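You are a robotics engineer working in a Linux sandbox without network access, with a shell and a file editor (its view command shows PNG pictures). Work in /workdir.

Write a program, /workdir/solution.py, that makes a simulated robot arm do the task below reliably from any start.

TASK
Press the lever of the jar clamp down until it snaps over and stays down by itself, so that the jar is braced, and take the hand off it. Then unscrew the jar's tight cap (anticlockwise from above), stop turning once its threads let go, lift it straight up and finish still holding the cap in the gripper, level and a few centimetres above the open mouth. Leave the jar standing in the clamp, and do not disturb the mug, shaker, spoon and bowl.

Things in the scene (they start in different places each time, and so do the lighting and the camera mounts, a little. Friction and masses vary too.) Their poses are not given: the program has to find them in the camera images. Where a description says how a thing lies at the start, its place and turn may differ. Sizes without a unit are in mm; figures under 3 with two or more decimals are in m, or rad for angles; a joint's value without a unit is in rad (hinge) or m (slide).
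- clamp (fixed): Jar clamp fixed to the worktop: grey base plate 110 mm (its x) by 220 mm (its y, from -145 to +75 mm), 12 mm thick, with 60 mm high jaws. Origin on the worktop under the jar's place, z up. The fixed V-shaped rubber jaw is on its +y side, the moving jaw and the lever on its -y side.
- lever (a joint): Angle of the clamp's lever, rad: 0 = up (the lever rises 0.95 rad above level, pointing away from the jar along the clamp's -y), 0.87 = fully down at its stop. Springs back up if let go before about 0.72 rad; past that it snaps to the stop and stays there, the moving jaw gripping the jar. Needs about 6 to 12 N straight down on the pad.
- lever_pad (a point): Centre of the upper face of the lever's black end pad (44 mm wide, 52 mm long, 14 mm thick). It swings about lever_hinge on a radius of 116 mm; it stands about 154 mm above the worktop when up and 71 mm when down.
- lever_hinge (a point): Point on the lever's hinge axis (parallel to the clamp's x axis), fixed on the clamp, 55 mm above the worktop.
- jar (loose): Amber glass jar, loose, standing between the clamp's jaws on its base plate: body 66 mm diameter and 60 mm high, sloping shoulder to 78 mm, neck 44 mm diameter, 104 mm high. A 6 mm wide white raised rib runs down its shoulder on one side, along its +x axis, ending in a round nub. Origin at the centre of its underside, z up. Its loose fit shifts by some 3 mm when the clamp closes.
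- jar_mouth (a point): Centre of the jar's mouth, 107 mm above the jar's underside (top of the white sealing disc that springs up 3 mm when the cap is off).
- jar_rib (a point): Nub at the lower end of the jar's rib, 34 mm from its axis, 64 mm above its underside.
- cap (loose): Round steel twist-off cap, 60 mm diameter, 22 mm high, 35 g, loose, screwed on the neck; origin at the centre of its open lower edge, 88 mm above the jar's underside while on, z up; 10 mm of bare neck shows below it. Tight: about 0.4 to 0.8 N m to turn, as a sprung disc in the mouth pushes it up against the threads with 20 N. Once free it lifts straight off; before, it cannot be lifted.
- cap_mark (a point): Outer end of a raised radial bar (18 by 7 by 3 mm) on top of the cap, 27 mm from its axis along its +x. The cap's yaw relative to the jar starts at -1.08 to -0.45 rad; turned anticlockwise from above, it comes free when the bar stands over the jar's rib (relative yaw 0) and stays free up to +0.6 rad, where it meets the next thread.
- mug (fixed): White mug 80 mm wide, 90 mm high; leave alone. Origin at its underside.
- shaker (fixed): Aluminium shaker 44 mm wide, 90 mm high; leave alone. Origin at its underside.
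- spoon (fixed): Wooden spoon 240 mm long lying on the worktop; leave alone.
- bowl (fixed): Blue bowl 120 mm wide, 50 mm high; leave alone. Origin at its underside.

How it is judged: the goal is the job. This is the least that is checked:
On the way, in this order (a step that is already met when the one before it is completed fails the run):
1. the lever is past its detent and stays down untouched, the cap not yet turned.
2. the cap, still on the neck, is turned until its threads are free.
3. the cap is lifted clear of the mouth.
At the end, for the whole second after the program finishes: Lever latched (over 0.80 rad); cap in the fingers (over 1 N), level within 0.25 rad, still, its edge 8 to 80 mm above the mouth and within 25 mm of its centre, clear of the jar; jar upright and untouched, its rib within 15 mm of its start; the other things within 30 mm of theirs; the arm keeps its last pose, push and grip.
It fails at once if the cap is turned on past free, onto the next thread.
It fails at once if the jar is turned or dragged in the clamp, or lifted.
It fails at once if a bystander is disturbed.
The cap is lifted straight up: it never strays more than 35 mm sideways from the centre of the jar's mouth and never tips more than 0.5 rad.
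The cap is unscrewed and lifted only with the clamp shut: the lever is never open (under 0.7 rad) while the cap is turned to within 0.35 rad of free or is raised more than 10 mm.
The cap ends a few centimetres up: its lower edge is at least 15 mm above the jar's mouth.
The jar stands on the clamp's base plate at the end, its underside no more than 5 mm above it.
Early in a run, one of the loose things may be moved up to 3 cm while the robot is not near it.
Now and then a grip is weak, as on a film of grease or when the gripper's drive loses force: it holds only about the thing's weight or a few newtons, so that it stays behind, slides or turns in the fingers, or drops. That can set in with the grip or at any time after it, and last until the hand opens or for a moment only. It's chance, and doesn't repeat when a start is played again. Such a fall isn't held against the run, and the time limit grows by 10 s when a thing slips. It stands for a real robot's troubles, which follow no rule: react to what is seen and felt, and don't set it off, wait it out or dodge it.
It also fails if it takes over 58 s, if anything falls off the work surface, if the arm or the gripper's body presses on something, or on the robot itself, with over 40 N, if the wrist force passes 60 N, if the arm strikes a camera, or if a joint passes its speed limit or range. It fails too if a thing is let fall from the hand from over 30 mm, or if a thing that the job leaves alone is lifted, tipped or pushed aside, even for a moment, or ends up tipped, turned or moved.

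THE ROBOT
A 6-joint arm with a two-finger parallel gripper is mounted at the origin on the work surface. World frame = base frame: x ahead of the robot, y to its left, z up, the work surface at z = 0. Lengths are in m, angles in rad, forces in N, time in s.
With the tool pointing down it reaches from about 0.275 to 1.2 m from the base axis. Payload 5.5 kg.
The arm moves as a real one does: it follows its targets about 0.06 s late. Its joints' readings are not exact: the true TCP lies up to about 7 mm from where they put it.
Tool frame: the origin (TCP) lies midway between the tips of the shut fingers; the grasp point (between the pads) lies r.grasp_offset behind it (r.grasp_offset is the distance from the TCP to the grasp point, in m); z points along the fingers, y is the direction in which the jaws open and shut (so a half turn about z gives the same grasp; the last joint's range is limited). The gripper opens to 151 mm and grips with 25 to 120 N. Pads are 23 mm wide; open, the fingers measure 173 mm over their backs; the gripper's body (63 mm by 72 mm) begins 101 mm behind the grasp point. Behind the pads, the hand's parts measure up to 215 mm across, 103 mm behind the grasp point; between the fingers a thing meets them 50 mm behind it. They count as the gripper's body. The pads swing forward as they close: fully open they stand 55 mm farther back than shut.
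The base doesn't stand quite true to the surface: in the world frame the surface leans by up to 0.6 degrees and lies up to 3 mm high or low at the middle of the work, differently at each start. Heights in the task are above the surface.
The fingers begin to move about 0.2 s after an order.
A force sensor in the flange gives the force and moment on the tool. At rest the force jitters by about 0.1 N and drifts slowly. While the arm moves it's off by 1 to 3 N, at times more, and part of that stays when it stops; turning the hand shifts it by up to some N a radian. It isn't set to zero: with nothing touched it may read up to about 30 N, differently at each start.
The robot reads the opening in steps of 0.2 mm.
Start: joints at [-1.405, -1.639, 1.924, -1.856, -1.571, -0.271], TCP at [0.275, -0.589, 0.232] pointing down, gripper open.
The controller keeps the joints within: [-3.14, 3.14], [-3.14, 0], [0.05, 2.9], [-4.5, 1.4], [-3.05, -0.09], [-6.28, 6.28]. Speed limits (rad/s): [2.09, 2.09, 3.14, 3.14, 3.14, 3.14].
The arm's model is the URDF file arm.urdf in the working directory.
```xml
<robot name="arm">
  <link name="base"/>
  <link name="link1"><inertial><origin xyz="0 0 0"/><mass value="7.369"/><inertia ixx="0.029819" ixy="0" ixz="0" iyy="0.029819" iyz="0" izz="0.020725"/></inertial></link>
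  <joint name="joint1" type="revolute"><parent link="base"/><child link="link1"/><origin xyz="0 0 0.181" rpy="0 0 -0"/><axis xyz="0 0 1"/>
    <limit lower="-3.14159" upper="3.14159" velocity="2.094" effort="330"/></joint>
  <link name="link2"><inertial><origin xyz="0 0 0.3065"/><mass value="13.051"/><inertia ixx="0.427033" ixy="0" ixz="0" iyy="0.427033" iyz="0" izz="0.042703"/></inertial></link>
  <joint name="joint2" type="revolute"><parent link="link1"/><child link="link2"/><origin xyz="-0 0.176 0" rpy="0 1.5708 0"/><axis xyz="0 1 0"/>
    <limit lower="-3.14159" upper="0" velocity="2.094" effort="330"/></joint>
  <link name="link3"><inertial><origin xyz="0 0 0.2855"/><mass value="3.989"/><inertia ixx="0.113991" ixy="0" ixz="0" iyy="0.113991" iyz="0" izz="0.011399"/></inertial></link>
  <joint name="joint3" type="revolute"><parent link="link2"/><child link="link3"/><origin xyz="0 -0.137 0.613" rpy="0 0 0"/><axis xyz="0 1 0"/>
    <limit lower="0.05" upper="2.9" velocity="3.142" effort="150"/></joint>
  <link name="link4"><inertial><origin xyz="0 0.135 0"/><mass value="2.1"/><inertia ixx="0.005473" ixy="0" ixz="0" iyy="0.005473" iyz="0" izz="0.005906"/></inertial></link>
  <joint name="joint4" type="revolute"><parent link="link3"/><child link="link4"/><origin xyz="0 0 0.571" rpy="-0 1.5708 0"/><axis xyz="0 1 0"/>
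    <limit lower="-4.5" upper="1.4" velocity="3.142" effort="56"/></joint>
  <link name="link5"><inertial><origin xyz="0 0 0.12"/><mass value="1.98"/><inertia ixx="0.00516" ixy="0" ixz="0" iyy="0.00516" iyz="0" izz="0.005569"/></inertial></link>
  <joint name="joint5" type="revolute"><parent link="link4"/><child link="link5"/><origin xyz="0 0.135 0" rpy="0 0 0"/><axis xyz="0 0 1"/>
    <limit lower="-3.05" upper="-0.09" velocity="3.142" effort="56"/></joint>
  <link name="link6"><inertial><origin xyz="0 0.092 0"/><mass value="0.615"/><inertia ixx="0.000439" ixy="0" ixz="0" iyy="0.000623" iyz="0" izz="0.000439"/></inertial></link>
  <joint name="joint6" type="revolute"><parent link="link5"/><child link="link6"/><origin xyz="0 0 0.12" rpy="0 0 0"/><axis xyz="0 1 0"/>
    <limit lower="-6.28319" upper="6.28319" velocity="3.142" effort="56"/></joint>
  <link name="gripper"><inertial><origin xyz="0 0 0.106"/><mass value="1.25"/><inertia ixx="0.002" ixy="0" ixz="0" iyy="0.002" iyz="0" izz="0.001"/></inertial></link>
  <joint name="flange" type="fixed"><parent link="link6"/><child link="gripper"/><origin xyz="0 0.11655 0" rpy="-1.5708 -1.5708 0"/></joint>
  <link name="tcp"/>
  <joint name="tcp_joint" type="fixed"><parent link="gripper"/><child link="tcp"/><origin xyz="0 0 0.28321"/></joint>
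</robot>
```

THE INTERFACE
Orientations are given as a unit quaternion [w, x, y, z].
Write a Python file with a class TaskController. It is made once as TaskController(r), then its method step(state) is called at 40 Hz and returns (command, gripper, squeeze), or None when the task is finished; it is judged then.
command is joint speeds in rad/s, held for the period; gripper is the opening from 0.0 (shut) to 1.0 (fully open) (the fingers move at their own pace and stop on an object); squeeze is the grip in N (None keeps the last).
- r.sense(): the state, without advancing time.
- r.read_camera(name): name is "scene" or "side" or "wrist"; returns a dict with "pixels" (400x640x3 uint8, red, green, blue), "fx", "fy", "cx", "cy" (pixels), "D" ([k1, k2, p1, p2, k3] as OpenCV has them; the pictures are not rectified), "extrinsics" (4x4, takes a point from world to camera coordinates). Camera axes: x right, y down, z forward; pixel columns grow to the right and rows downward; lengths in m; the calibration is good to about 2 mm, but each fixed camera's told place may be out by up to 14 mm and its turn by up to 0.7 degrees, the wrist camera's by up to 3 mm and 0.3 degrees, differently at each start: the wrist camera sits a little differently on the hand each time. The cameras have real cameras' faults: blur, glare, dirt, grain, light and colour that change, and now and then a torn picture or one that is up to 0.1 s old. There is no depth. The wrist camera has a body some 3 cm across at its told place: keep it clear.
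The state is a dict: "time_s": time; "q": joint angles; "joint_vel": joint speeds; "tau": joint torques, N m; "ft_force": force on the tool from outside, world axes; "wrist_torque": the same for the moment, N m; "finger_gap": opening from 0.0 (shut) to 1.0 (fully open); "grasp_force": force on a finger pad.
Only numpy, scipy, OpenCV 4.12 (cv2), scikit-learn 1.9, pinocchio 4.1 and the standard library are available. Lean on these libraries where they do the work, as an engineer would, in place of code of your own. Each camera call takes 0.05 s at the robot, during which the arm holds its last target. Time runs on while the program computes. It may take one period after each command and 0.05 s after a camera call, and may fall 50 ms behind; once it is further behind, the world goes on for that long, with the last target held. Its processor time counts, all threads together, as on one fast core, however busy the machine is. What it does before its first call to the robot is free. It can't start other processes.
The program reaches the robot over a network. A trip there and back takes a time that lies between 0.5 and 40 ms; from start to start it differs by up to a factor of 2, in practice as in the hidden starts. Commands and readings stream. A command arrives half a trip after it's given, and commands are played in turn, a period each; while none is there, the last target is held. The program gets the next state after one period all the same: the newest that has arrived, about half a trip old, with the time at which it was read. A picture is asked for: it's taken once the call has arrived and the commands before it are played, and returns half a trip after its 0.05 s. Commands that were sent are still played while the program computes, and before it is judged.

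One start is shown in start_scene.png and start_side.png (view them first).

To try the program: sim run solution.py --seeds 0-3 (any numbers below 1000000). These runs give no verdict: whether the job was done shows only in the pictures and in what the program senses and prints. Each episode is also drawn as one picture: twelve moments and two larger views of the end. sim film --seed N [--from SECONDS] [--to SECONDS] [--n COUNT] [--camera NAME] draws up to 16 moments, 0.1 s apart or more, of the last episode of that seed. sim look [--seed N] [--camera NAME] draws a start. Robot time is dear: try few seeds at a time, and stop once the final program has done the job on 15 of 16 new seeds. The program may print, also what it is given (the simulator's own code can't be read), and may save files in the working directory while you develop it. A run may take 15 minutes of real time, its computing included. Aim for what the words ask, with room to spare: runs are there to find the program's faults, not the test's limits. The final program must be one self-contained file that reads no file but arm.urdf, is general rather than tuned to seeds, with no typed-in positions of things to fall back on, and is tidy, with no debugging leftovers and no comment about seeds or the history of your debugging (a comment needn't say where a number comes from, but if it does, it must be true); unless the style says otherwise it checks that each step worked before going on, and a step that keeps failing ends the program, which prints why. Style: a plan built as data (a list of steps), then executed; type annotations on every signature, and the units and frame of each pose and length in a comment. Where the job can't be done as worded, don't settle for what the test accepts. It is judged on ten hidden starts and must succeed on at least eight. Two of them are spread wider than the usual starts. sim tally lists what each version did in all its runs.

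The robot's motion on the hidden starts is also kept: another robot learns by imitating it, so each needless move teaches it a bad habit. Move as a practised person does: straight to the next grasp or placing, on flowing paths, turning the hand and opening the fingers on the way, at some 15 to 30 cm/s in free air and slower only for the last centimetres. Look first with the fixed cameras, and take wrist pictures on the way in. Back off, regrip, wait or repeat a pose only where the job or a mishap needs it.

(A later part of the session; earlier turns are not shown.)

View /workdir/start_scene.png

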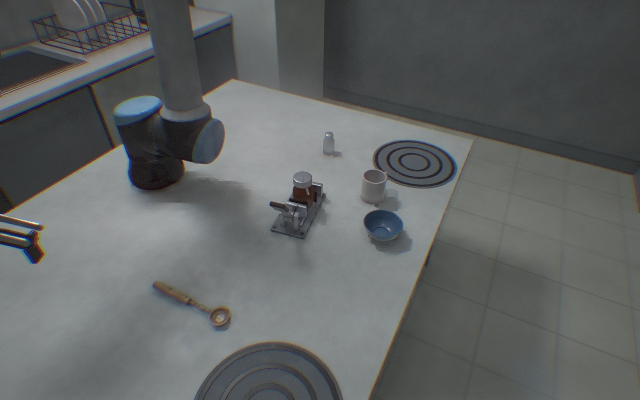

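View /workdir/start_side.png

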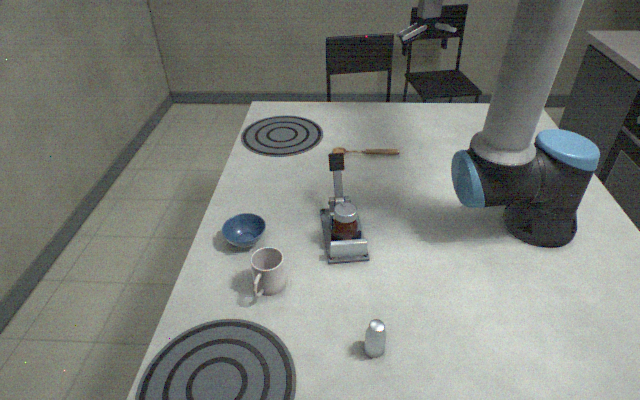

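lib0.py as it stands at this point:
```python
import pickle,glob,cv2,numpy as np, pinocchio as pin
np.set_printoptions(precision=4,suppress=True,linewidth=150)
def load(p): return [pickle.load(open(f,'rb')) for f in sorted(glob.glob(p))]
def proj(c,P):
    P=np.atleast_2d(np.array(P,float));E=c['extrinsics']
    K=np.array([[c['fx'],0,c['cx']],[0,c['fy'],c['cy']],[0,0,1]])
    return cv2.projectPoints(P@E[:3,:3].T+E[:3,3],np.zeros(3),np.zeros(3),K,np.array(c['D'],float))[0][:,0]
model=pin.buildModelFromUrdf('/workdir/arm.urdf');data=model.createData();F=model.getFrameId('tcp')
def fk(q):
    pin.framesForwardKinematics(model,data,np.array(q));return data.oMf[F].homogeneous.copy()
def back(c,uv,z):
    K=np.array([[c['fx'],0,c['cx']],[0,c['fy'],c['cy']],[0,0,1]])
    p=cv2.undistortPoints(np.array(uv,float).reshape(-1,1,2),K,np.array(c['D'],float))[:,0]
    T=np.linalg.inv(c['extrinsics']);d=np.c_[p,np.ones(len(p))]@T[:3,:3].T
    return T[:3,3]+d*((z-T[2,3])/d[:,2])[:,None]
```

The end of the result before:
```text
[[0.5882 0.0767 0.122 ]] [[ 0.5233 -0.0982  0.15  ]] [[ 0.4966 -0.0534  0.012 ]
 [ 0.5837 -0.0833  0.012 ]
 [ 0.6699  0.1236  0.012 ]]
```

```bash
cd /workdir; cat > probe1.py <<'E'
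import pickle, time, os, numpy as np, pinocchio as pin
from lib0 import model,data,F,fk
def pose(p,yaw):
    c,s=np.cos(yaw),np.sin(yaw)
    return pin.SE3(np.array([[c,s,0],[s,-c,0],[0,0,-1.]]),np.array(p,float))
def ik(q,M):
    q=q.copy()
    for i in range(30):
        pin.framesForwardKinematics(model,data,q)
        e=pin.log6(data.oMf[F].actInv(M)).vector
        if np.linalg.norm(e)<1e-6:break
        q+=np.linalg.solve(pin.computeFrameJacobian(model,data,q,F),e)*(0.5 if i<5 else 1)
    return q
class TaskController:
    def __init__(s, r):
        s.r=r; s.g=s.run()
    def step(s, st):
        s.st=st
        return next(s.g,None)
    def run(s):
        q=s.st['q'].copy(); out=[]
        a=-.37;o=np.array([.588,.077,0]);R=np.array([[np.cos(a),-np.sin(a),0],[np.sin(a),np.cos(a),0],[0,0,1]])
        for p,y,g,T in [((0,-.25,.24),-1.57,1,2),((0,-.17,.21),-1.57,.7,.8),((0,-.17,.21),-1.57,0,1.2),((0,-.08,.19),-1.57,.7,1),((0,0,.16),-1.57,.7,1),((0,0,.16),-1.57,.4,.5),((-.06,-.06,.2),0,1,1.5),((0,0,.2),-2.2,.7,1.5)]:
            q1=ik(q,pose(o+R@p,y+a)); n=int(T*40); q0=q
            for i in range(1,n+1):
                u=i/n; qn=q0+(q1-q0)*(3*u*u-2*u**3)
                yield (qn-q)*40,g,None
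                q=qn
            for i in range(10): yield np.zeros(6),g,None
            d={n:s.r.read_camera(n) for n in ('wrist',)}; d['st']=s.st; out.append(d)
            print(s.st['time_s'],s.st['q']-q,s.st['finger_gap'],s.st['ft_force'])
        pickle.dump(out,open('/workdir/data/p1.pkl','wb'))
E
sed -i 's/^from lib0/import sys; sys.path.insert(0,"\/workdir")\nfrom lib0/' probe1.py
sim run probe1.py --seeds 0; python -c "
from lib0 import *
D=load('data/p1.pkl')[0]
im=[d['wrist']['pixels'][...,::-1] for d in D]
cv2.imwrite('m.png',np.vstack([np.hstack(im[i:i+2]) for i in range(0,8,2)]))"
```

View /workdir/m.png

```text
seed 0: ran (13.32 s)
  peaks (forces smoothed over 0.04 s; joint_speed as a share of its limit): {'wrist_N': 1.35, 'joint_speed': 0.72}
  printed:
    2.2417 [ 0.0001 -0.     -0.     -0.      0.      0.    ] 1.0005106100795755 [ 10.9774   8.2636 -20.2121]
    3.3583 [ 0.0001  0.     -0.     -0.     -0.      0.    ] 0.6996286472148542 [ 11.0062   7.847  -19.76  ]
    4.875 [ 0. -0. -0. -0.  0.  0.] 0.0 [ 10.9692   7.9697 -19.6881]
    6.1833 [ 0.  0. -0.  0.  0.  0.] 0.6996286472148542 [ 11.1141   8.4053 -19.8046]
    7.5 [ 0.  0. -0. -0. -0.  0.] 0.6996286472148542 [ 11.4216   7.6248 -19.8283]
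    8.3167 [ 0.  0. -0. -0. -0.  0.] 0.39978779840848805 [ 11.603    8.0164 -19.8582]
    10.1333 [-0. -0. -0. -0. -0.  0.] 0.9994694960212201 [  0.5303  10.4098 -19.5769]
    11.95 [ 0.  0. -0.  0.  0.  0.] 0.6996286472148542 [ 12.6361   3.44   -20.0404]
seed 0 drawn, picture: /workdir/pics/film_13_0.png
1 run
```

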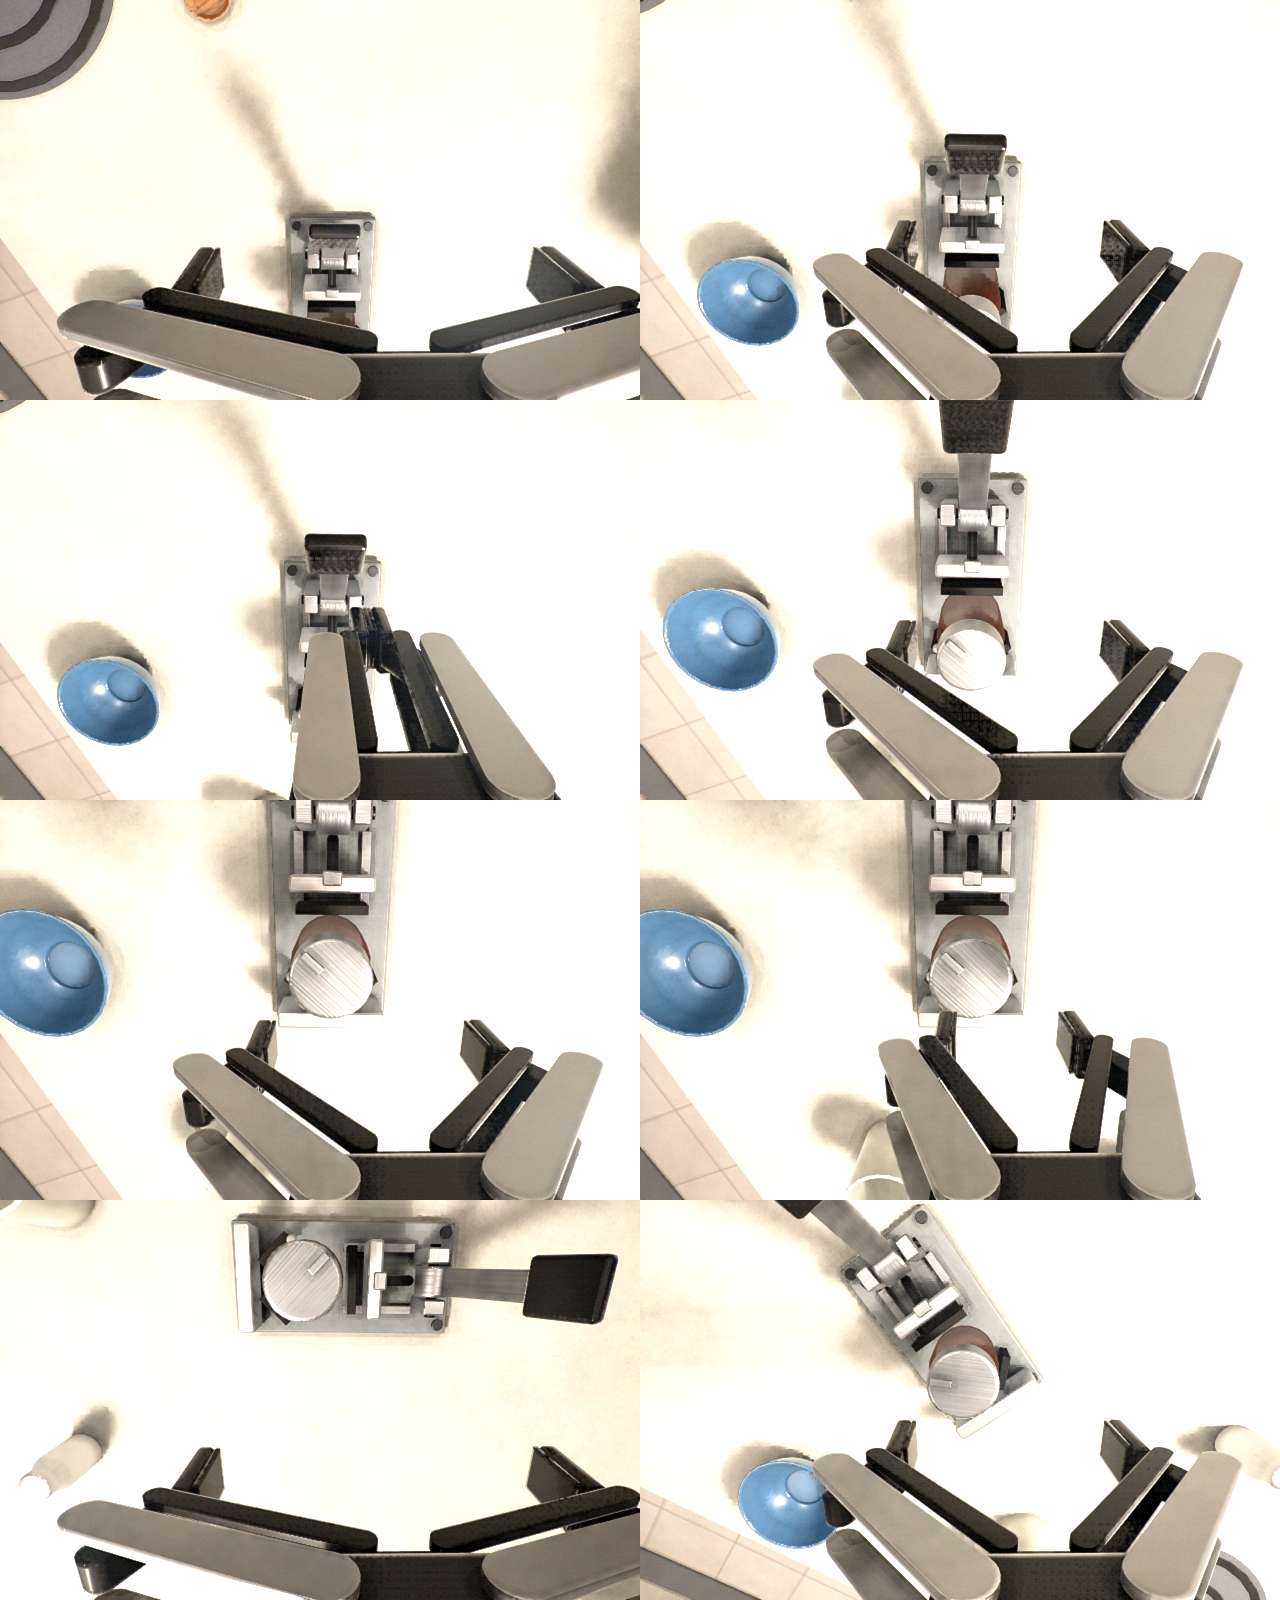

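```bash
cd /workdir; python -c "
from lib0 import *
D=load('data/p1.pkl')[0]
im=[d['wrist']['pixels'][...,::-1] for d in D]
Z=lambda i,u,v:cv2.resize(im[i][v:v+200,u:u+200],None,fx=4,fy=4,interpolation=cv2.INTER_CUBIC)
cv2.imwrite('m.png',np.vstack([np.hstack([Z(1,230,120),Z(3,230,100)]),np.hstack([Z(4,230,50),Z(6,220,0)])]))"
```

View /workdir/m.png

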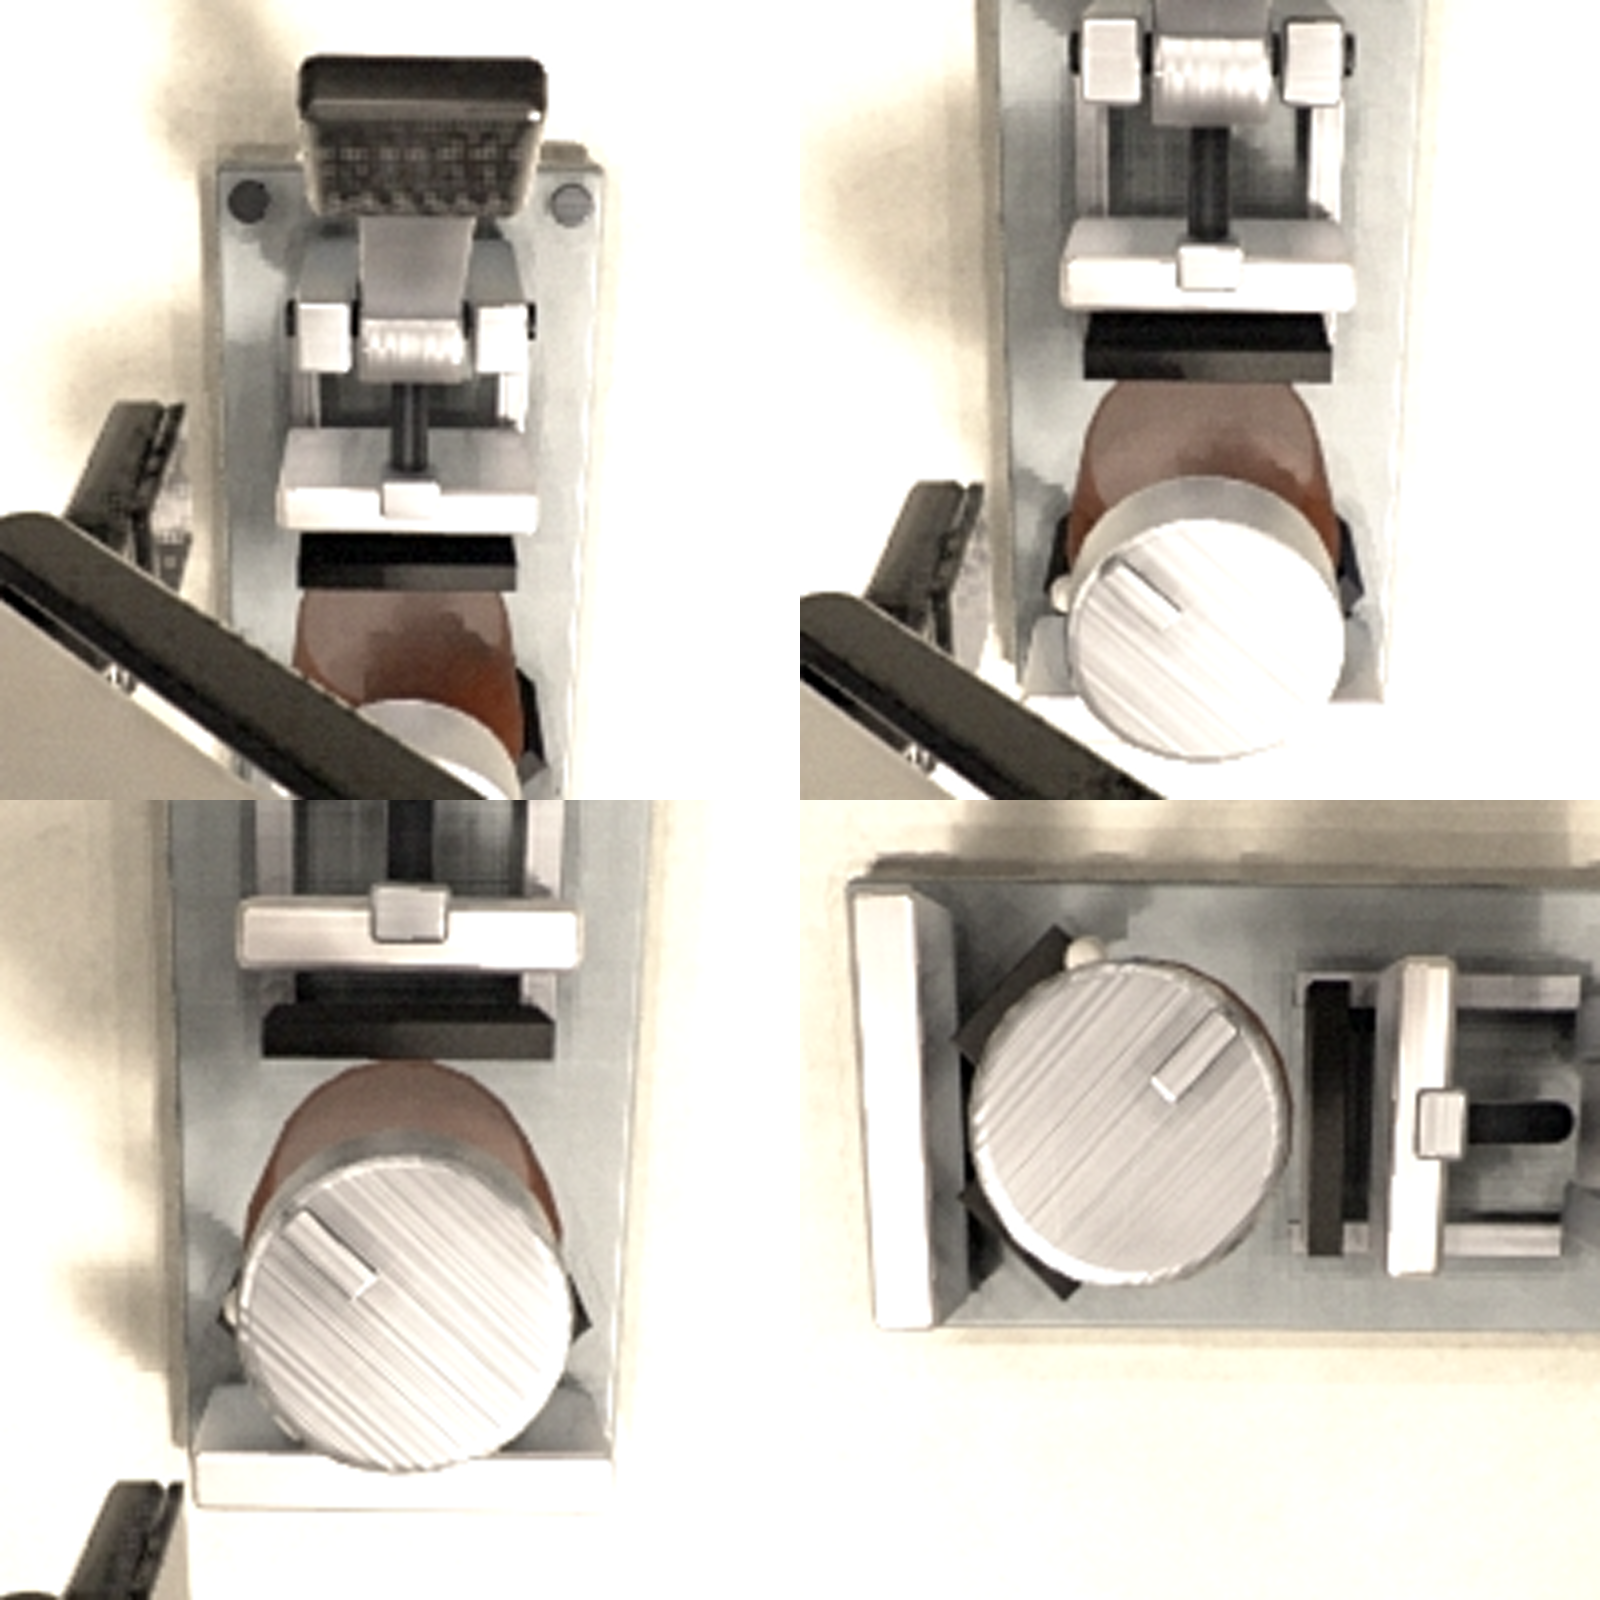

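```bash
cd /workdir; cat > tri.py <<'E'
from lib0 import *
from scipy.optimize import least_squares
D=[d['wrist'] for d in load('data/p1.pkl')[0]]
off={1:(230,120,0,0),3:(230,100,800,0),4:(230,50,0,800),6:(220,0,800,800)}
def px(i,u,v):
    o=off[i];return np.array([o[0]+(u-o[2]+.5)/4-.5,o[1]+(v-o[3]+.5)/4-.5])
def tri(obs):
    r=least_squares(lambda p:np.concatenate([proj(D[i],p)[0]-px(i,u,v) for i,u,v in obs]),[.58,0,.05]);return r.x,np.abs(r.fun).max()
P={'rubber front +x':[(1,299,588),(3,1085,379),(4,262,1057),(6,1307,982)],
'rubber front -x':[(1,515,590),(3,1332,382),(4,555,1058),(6,1308,1255)],
'fixed back +x':[(4,195,1508),(6,850,882)],'fixed back -x':[(4,615,1512),(6,876,1328)],
'fixed front +x':[(4,195,1450),(6,915,882)],
'mov front +x':[(1,278,530),(3,1062,310),(4,238,968),(6,1392,957)],
'mov front -x':[(1,537,533),(3,1355,313),(4,582,970),(6,1388,1275)],
'mov back +x':[(1,278,488),(3,1062,260),(4,238,900),(6,1452,957)],
'cap':[(3,1207,640),(4,404,1313),(6,1130,1123)],
'post+x c':[(1,324,337),(3,1112,60)],'post-x c':[(1,503,339),(3,1315,63)],
'nub':[(3,1066,594),(6,1087,955)]}
R={k:tri(v) for k,v in P.items()}
d=R['rubber front +x'][0]-R['rubber front -x'][0];d+=R['fixed back +x'][0]-R['fixed back -x'][0];a=np.arctan2(d[1],d[0]);o=R['cap'][0]*[1,1,0];print(o,a)
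Rm=np.array([[np.cos(a),-np.sin(a),0],[np.sin(a),np.cos(a),0],[0,0,1]])
for k,(p,e) in R.items():print(k,(p-o)@Rm*1000,e)
def rect(c,z):
    x,y=np.meshgrid(np.arange(-.08,.08,.0004),np.arange(.1,-.22,-.0004))
    uv=proj(c,np.c_[x.ravel(),y.ravel(),np.full(x.size,z)]@Rm.T+o).reshape(*x.shape,2).astype('f')
    im=cv2.remap(c['pixels'][...,::-1],uv,None,cv2.INTER_CUBIC)
    for k in range(0,800,50): cv2.line(im,(0,k),(12,k),(0,0,255));cv2.putText(im,str(int(100-k*.4)),(14,k+4),0,.4,(0,0,255))
    for k in range(0,400,50): cv2.line(im,(k,0),(k,12),(0,0,255));cv2.putText(im,str(int(-80+k*.4)),(k-8,24),0,.4,(0,0,255))
    return im
cv2.imwrite('m.png',np.vstack([np.hstack([rect(D[i],z) for i in (1,3,6,7)]) for z in (.012,.068)]))
# pad corners
for k,obs in {'pad top +x':[(1,(306,135)),(6,(616,57))],'pad low +x':[(1,(308,174)),(6,(529,56))]}.items():
    r=least_squares(lambda p:np.concatenate([proj(D[i],p)[0]-uv for i,uv in obs]),[.58,0,.05]);print(k,(r.x-o)@Rm*1000,r.fun)
E
python tri.py
```

View /workdir/m.png

```text
[0.6001 0.0523 0.    ] -0.3776509611590069
rubber front +x [ 28.3791 -34.7291  61.6651] 0.9507059680315137
rubber front -x [-30.5404 -35.655   64.2829] 0.7031670878347711
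fixed back +x [45.6366 61.0021 72.9387] 0.8844230709682961
fixed back -x [-46.8888  61.928   71.5923] 0.21245941408685098
fixed front +x [45.55   47.7772 71.8007] 1.1999465851620812
mov front +x [ 33.2951 -52.6163  62.9275] 0.5196793432509139
mov front -x [-35.0634 -53.4566  65.8764] 1.1983006438656503
mov back +x [ 33.0383 -65.4634  64.2517] 0.7652033632977009
cap [  0.       0.     128.0587] 1.02394944103969
post+x c [  20.4615 -111.4713   71.7092] 0.20874146378230307
post-x c [ -23.8739 -111.0896   71.046 ] 0.4354011620785627
nub [31.7466 10.7549 85.4062] 0.2719024578790368
pad top +x [  18.1725 -197.4289  169.8791] [ 0.2863  0.0084  0.011  -0.2396]
pad low +x [  19.0452 -160.2252  135.6096] [ 0.0824  0.0026  0.0037 -0.0675]
```

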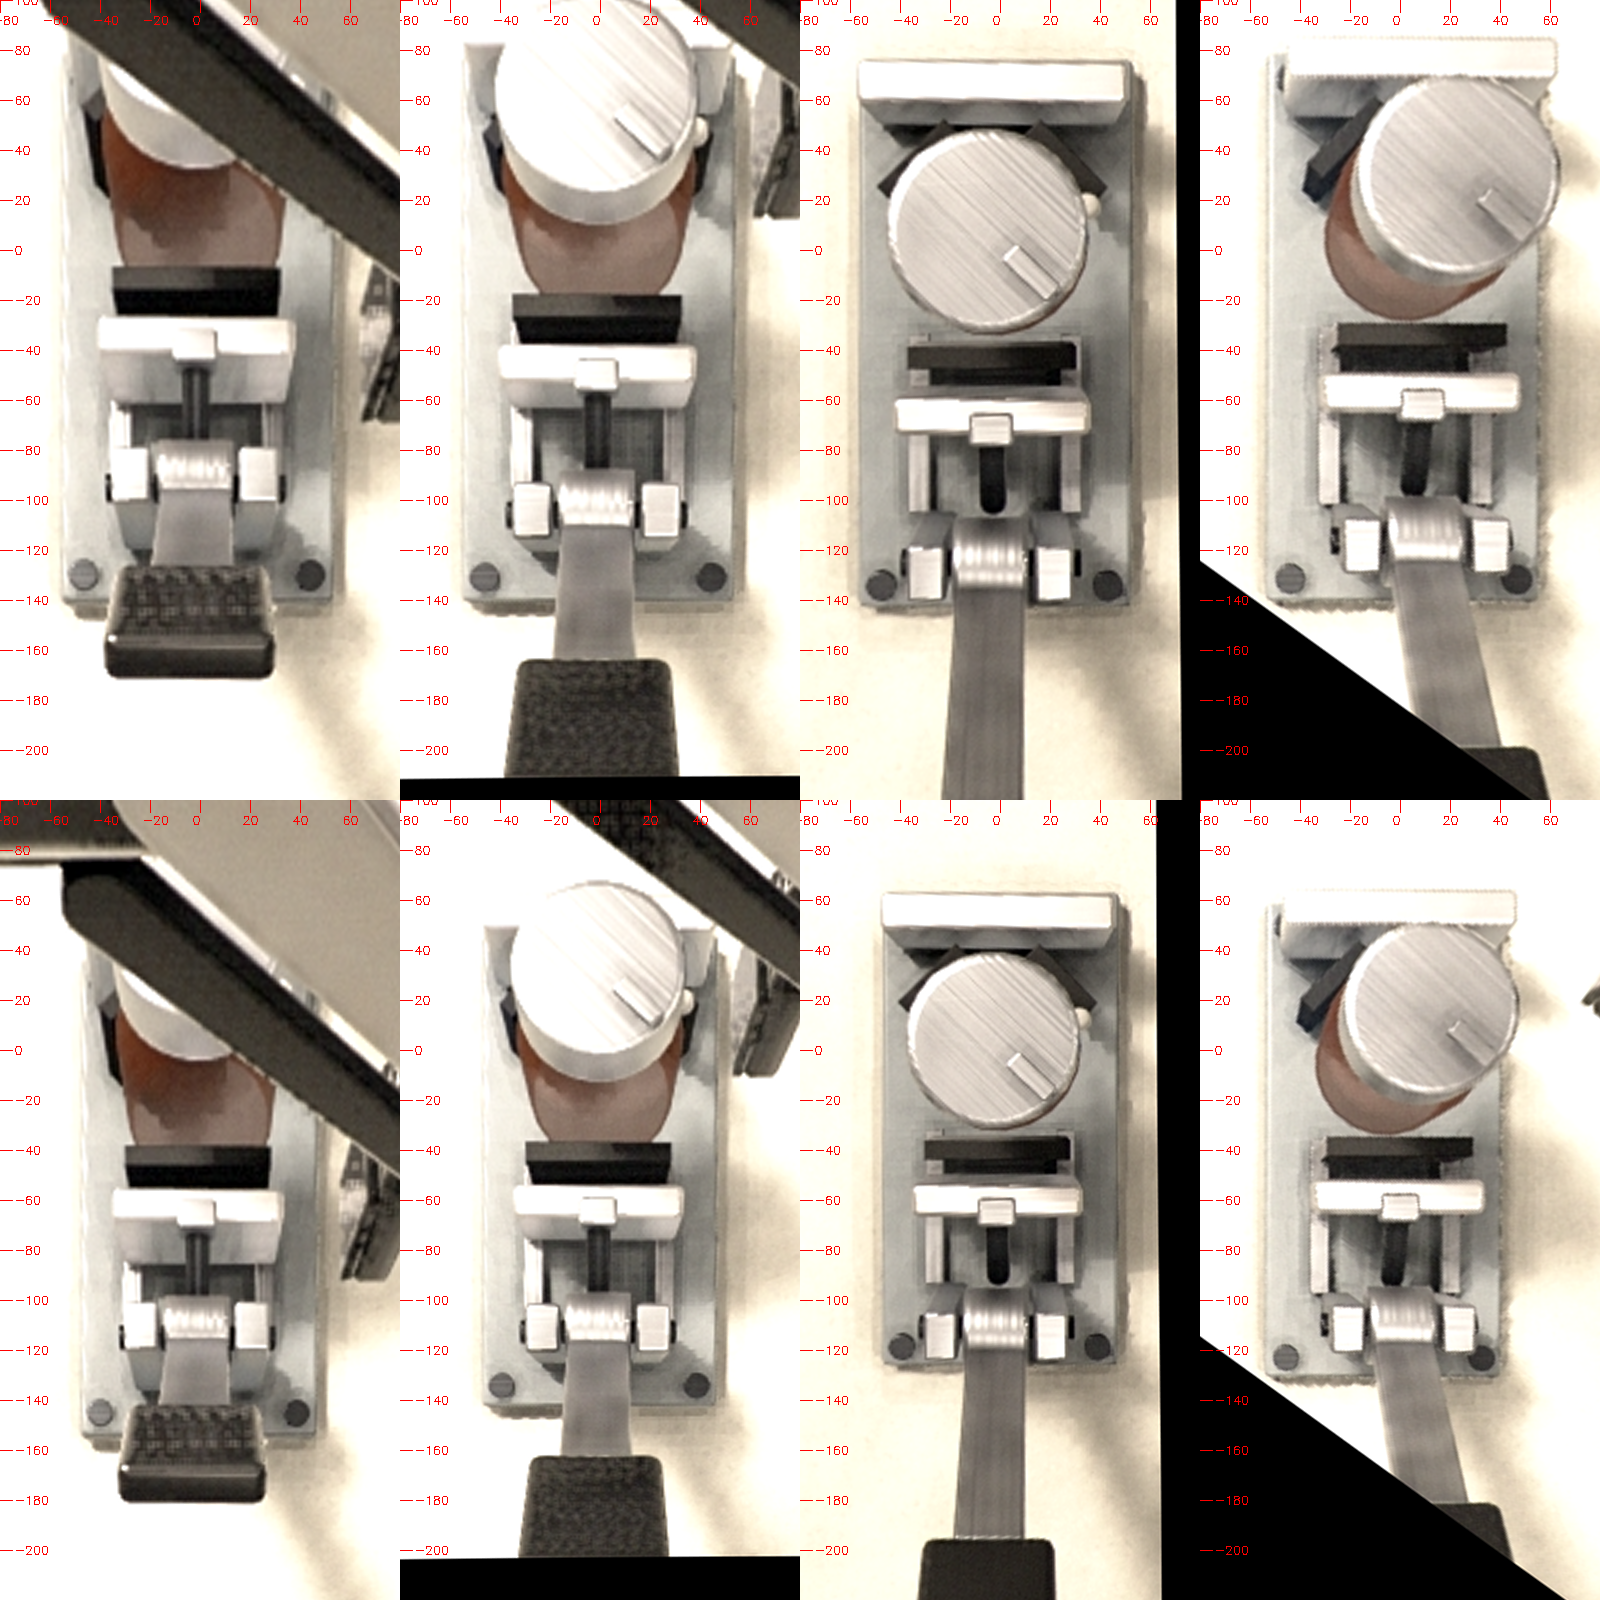

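```bash
cd /workdir; cat > vis.py <<'E'
from __future__ import annotations
import cv2, numpy as np
from dataclasses import dataclass
Array=np.ndarray
cv2.setNumThreads(1)
HINGE=np.array([0,-.115,.055])
def rot_z(a):
    c,s=np.cos(a),np.sin(a);return np.array([[c,-s,0],[s,c,0],[0,0,1.]])
def lever_points(angle,local):
    e=.95-angle
    return HINGE+np.asarray(local)@np.array([[1,0,0],[0,-np.cos(e),np.sin(e)],[0,np.sin(e),np.cos(e)]])
class Picture:
    def __init__(s,c):
        s.rgb=c['pixels'];s.K=np.array([[c['fx'],0,c['cx']],[0,c['fy'],c['cy']],[0,0,1.]]);s.D=np.array(c['D'],float);s.E=np.array(c['extrinsics'])
        s.eye=-s.E[:3,:3].T@s.E[:3,3]
    def project(s,P):
        p=P@s.E[:3,:3].T+s.E[:3,3]
        x,y=p[...,0]/p[...,2],p[...,1]/p[...,2];r=np.minimum(x*x+y*y,1.2)
        k1,k2,p1,p2,k3=s.D;g=1+r*(k1+r*(k2+r*k3))
        return np.stack([s.K[0,0]*(x*g+2*p1*x*y+p2*(r+2*x*x))+s.K[0,2],s.K[1,1]*(y*g+p1*(r+2*y*y)+2*p2*x*y)+s.K[1,2]],-1)
    def plan(s,img,corner,cell,size,z):
        # image on horizontal plane
        A=np.array([[cell,0,corner[0]],[0,cell,corner[1]],[0,0,z],[0,0,1]])
        H=s.E[:3]@A
        mx,my=cv2.initUndistortRectifyMap(s.K,s.D,np.eye(3),np.linalg.inv(H),size,cv2.CV_32FC1)
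        return cv2.remap(img,mx,my,cv2.INTER_LINEAR,borderMode=cv2.BORDER_REPLICATE)
def seg(a,b,n): return np.array(a)+(np.array(b)-np.array(a))*((np.arange(n)+.5)/n)[:,None]
def template():
    T=[] # (kind, x,y,z, normal angle, weight)
    def add(kind,P,ang,w):
        for p,a in zip(P,np.broadcast_to(ang,len(P))): T.append((kind,*p,a,w/len(P)))
    z=.008
    add('rim',seg((.055,-.145,z),(.055,.075,z),10),0,1);add('rim',seg((-.055,-.145,z),(-.055,.075,z),10),np.pi,1)
    add('rim',seg((-.055,-.145,z),(.055,-.145,z),5),-np.pi/2,.5);add('rim',seg((-.055,.075,z),(.055,.075,z),5),np.pi/2,.5)
    a=np.arange(12)*np.pi/6
    add('edge',np.c_[.03*np.cos(a),.03*np.sin(a),np.full(12,.121)],a,1)
    add('edge',seg((-.046,.058,.068),(.046,.058,.068),4),np.pi/2,.3)
    add('dark',lever_points(0,[(x,.116,0) for x in (-.013,0,.013)]),0,.8)
    for sx in (-1,1):
        add('rim',lever_points(0,[(sx*.022,.116,0)]),(1-sx)*np.pi/2,.3)
        add('dark',lever_points(0,[(sx*.042,.116,0)]),0,-.3)
    add('amber',[(x,y,.068) for x,y in ((0,0),(.012,0),(-.012,0),(0,.012),(0,-.012))],0,1)
    add('dark',[(x,y,z) for x in (-.04,0,.04) for y in (-.13,-.08,-.03,.02,.06)],0,.8)
    add('dark',[(x,y,z) for x in (-.08,.08) for y in (-.13,-.08,-.03,.02,.06)],0,-.8)
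    return T
T=template()
def cues(pic):
    lg=np.log(cv2.GaussianBlur(pic.rgb,(0,0),.8).astype(np.float32)+8)
    small=cv2.resize(pic.rgb,None,fx=.25,fy=.25,interpolation=cv2.INTER_AREA)
    bg=np.log(cv2.resize(cv2.medianBlur(small,31),pic.rgb.shape[1::-1]).astype(np.float32)+8)
    rel=lg-bg
    g=lg@np.full(3,1/3,np.float32)
    return dict(grey=g,dark=np.clip(-(rel@np.full(3,1/3,np.float32))/.5,0,1),amber=np.clip((rel[...,0]-rel[...,2])/.3,0,1))
def scores(pic,lo,hi,cell,yaws):
    c=cues(pic);pad=int(.2/cell)+1
    nx,ny=((np.array(hi)-lo)/cell).astype(int)+1
    corner=np.array(lo)-pad*cell;size=(nx+2*pad,ny+2*pad)
    planes={};cache={}
    def plane(name,z):
        if (name,z) not in planes:
            im=pic.plan(c[name],corner,cell,size,z)
            planes[name,z]=(cv2.Sobel(im,-1,1,0,scale=1/8),cv2.Sobel(im,-1,0,1,scale=1/8)) if name=='grey' else im
        return planes[name,z]
    def layer(kind,z,b):
        if (kind,z,b) not in cache:
            if kind in('dark','amber'): cache[kind,z,b]=plane(kind,z)
            else:
                gx,gy=plane('grey',z);ca,sa=np.cos(b*np.pi/8).item(),np.sin(b*np.pi/8).item()
                al=gx*ca+gy*sa;ac=np.abs(gy*ca-gx*sa)
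                al=np.abs(al) if kind=='edge' else np.maximum(al,-.3*al)
                v=np.maximum(al-ac,0);cache[kind,z,b]=v/(v+.04)
        return cache[kind,z,b]
    S=np.zeros((len(yaws),ny,nx),np.float32)
    for i,yaw in enumerate(yaws):
        cs,sn=np.cos(yaw),np.sin(yaw)
        for kind,x,y,z,a,w in T:
            b=round((a+yaw)*8/np.pi)%(16 if kind=='rim' else 8) if kind in('rim','edge') else 0
            u,v=pad+round((cs*x-sn*y)/cell),pad+round((sn*x+cs*y)/cell)
            cv2.scaleAdd(layer(kind,z,b)[v:v+ny,u:u+nx],w,S[i],S[i])
    return S
def find(pics,dbg=False):
    lo,hi,cell=(.28,-.4),(.95,.4),.005
    yaws=np.arange(-np.pi,np.pi,np.pi/36)
    S=[scores(p,lo,hi,cell,yaws) for p in pics]
    k=np.ones((7,7),np.uint8)
    tot=sum(np.array([cv2.dilate(s,k) for s in Si]) for Si in S)
    i,v,u=np.unravel_index(tot.argmax(),tot.shape)
    out=[]
    for Si in S:
        i0,v0,u0=max(i-1,0),max(v-4,0),max(u-4,0)
        w=Si[i0:i+2,v0:v+5,u0:u+5];a,b,c=np.unravel_index(w.argmax(),w.shape)
        out.append((lo[0]+(u0+c)*cell,lo[1]+(v0+b)*cell,yaws[i0+a],w.max()))
    best=tot.max();tot[max(i-4,0):i+5,max(v-12,0):v+13,max(u-12,0):u+13]=0
    return np.array(out),best,tot.max()
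E
cat > t1.py <<'E'
from lib0 import *
from vis import *
import time
rows=[]
for d in load('data/s_*'):
    pics=[Picture(d[n]) for n in('scene','side')]
    t=time.process_time();o,b,b2=find(pics);print(o.ravel(),round(b,2),round(b2,2),round(time.process_time()-t,2))
    r=[]
    for p,e in zip(pics,o):
        im=cv2.resize(p.rgb[...,::-1],None,fx=2.5,fy=2.5,interpolation=cv2.INTER_CUBIC)
        for uv in p.project(np.array([t[1:4] for t in T if t[0] in('rim','edge')])@rot_z(e[2]).T+[e[0],e[1],0]): cv2.circle(im,tuple(((uv+.5)*2.5).astype(int)),2,(0,255,0),-1)
        u,v=(p.project(np.array([0,-.06,.07])@rot_z(e[2]).T+[e[0],e[1],0])*2.5).astype(int)
        r.append(cv2.getRectSubPix(im,(320,260),(int(u),int(v))))
    rows.append(np.hstack(r))
cv2.imwrite('m.png',np.vstack([np.hstack(rows[i:i+2]) for i in range(0,12,2)]))
E
python t1.py
```

View /workdir/m.png

```text
[ 0.575   0.1    -0.1745  4.3009  0.595   0.12   -0.1745  4.8262] 9.13 7.18 0.16
[ 0.59   -0.035   0.1745  4.5879  0.58   -0.02    0.1745  5.0644] 9.65 6.81 0.14
[0.58   0.2    0.8727 3.5969 0.575  0.215  0.7854 5.3272] 8.9 5.51 0.15
[ 0.585   0.065  -0.4363  2.6085  0.595   0.075  -0.3491  4.7472] 7.22 5.59 0.14
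[0.56   0.055  0.0873 4.3134 0.575  0.05   0.0873 4.9669] 9.28 6.2 0.15
[0.49   0.08   0.4363 4.6732 0.49   0.085  0.4363 4.6483] 9.32 6.24 0.15
[ 0.58    0.13   -0.3491  3.7233  0.575   0.155  -0.2618  5.0713] 8.7 5.93 0.16
[ 0.59    0.115  -0.4363  3.3015  0.605   0.115  -0.3491  4.8143] 8.04 5.79 0.15
[ 0.65   -0.015  -0.1745  4.1391  0.665   0.025  -0.0873  5.0001] 8.46 6.67 0.16
[ 0.465   0.135  -0.      4.3552  0.43    0.14   -0.      5.184 ] 9.36 6.1 0.16
[ 0.605   0.005  -0.7854  4.2854  0.625   0.025  -0.6981  4.8121] 8.95 6.31 0.16
[ 0.555  -0.035  -0.6109  3.405   0.545  -0.025  -0.6109  4.9324] 8.34 5.78 0.16
```

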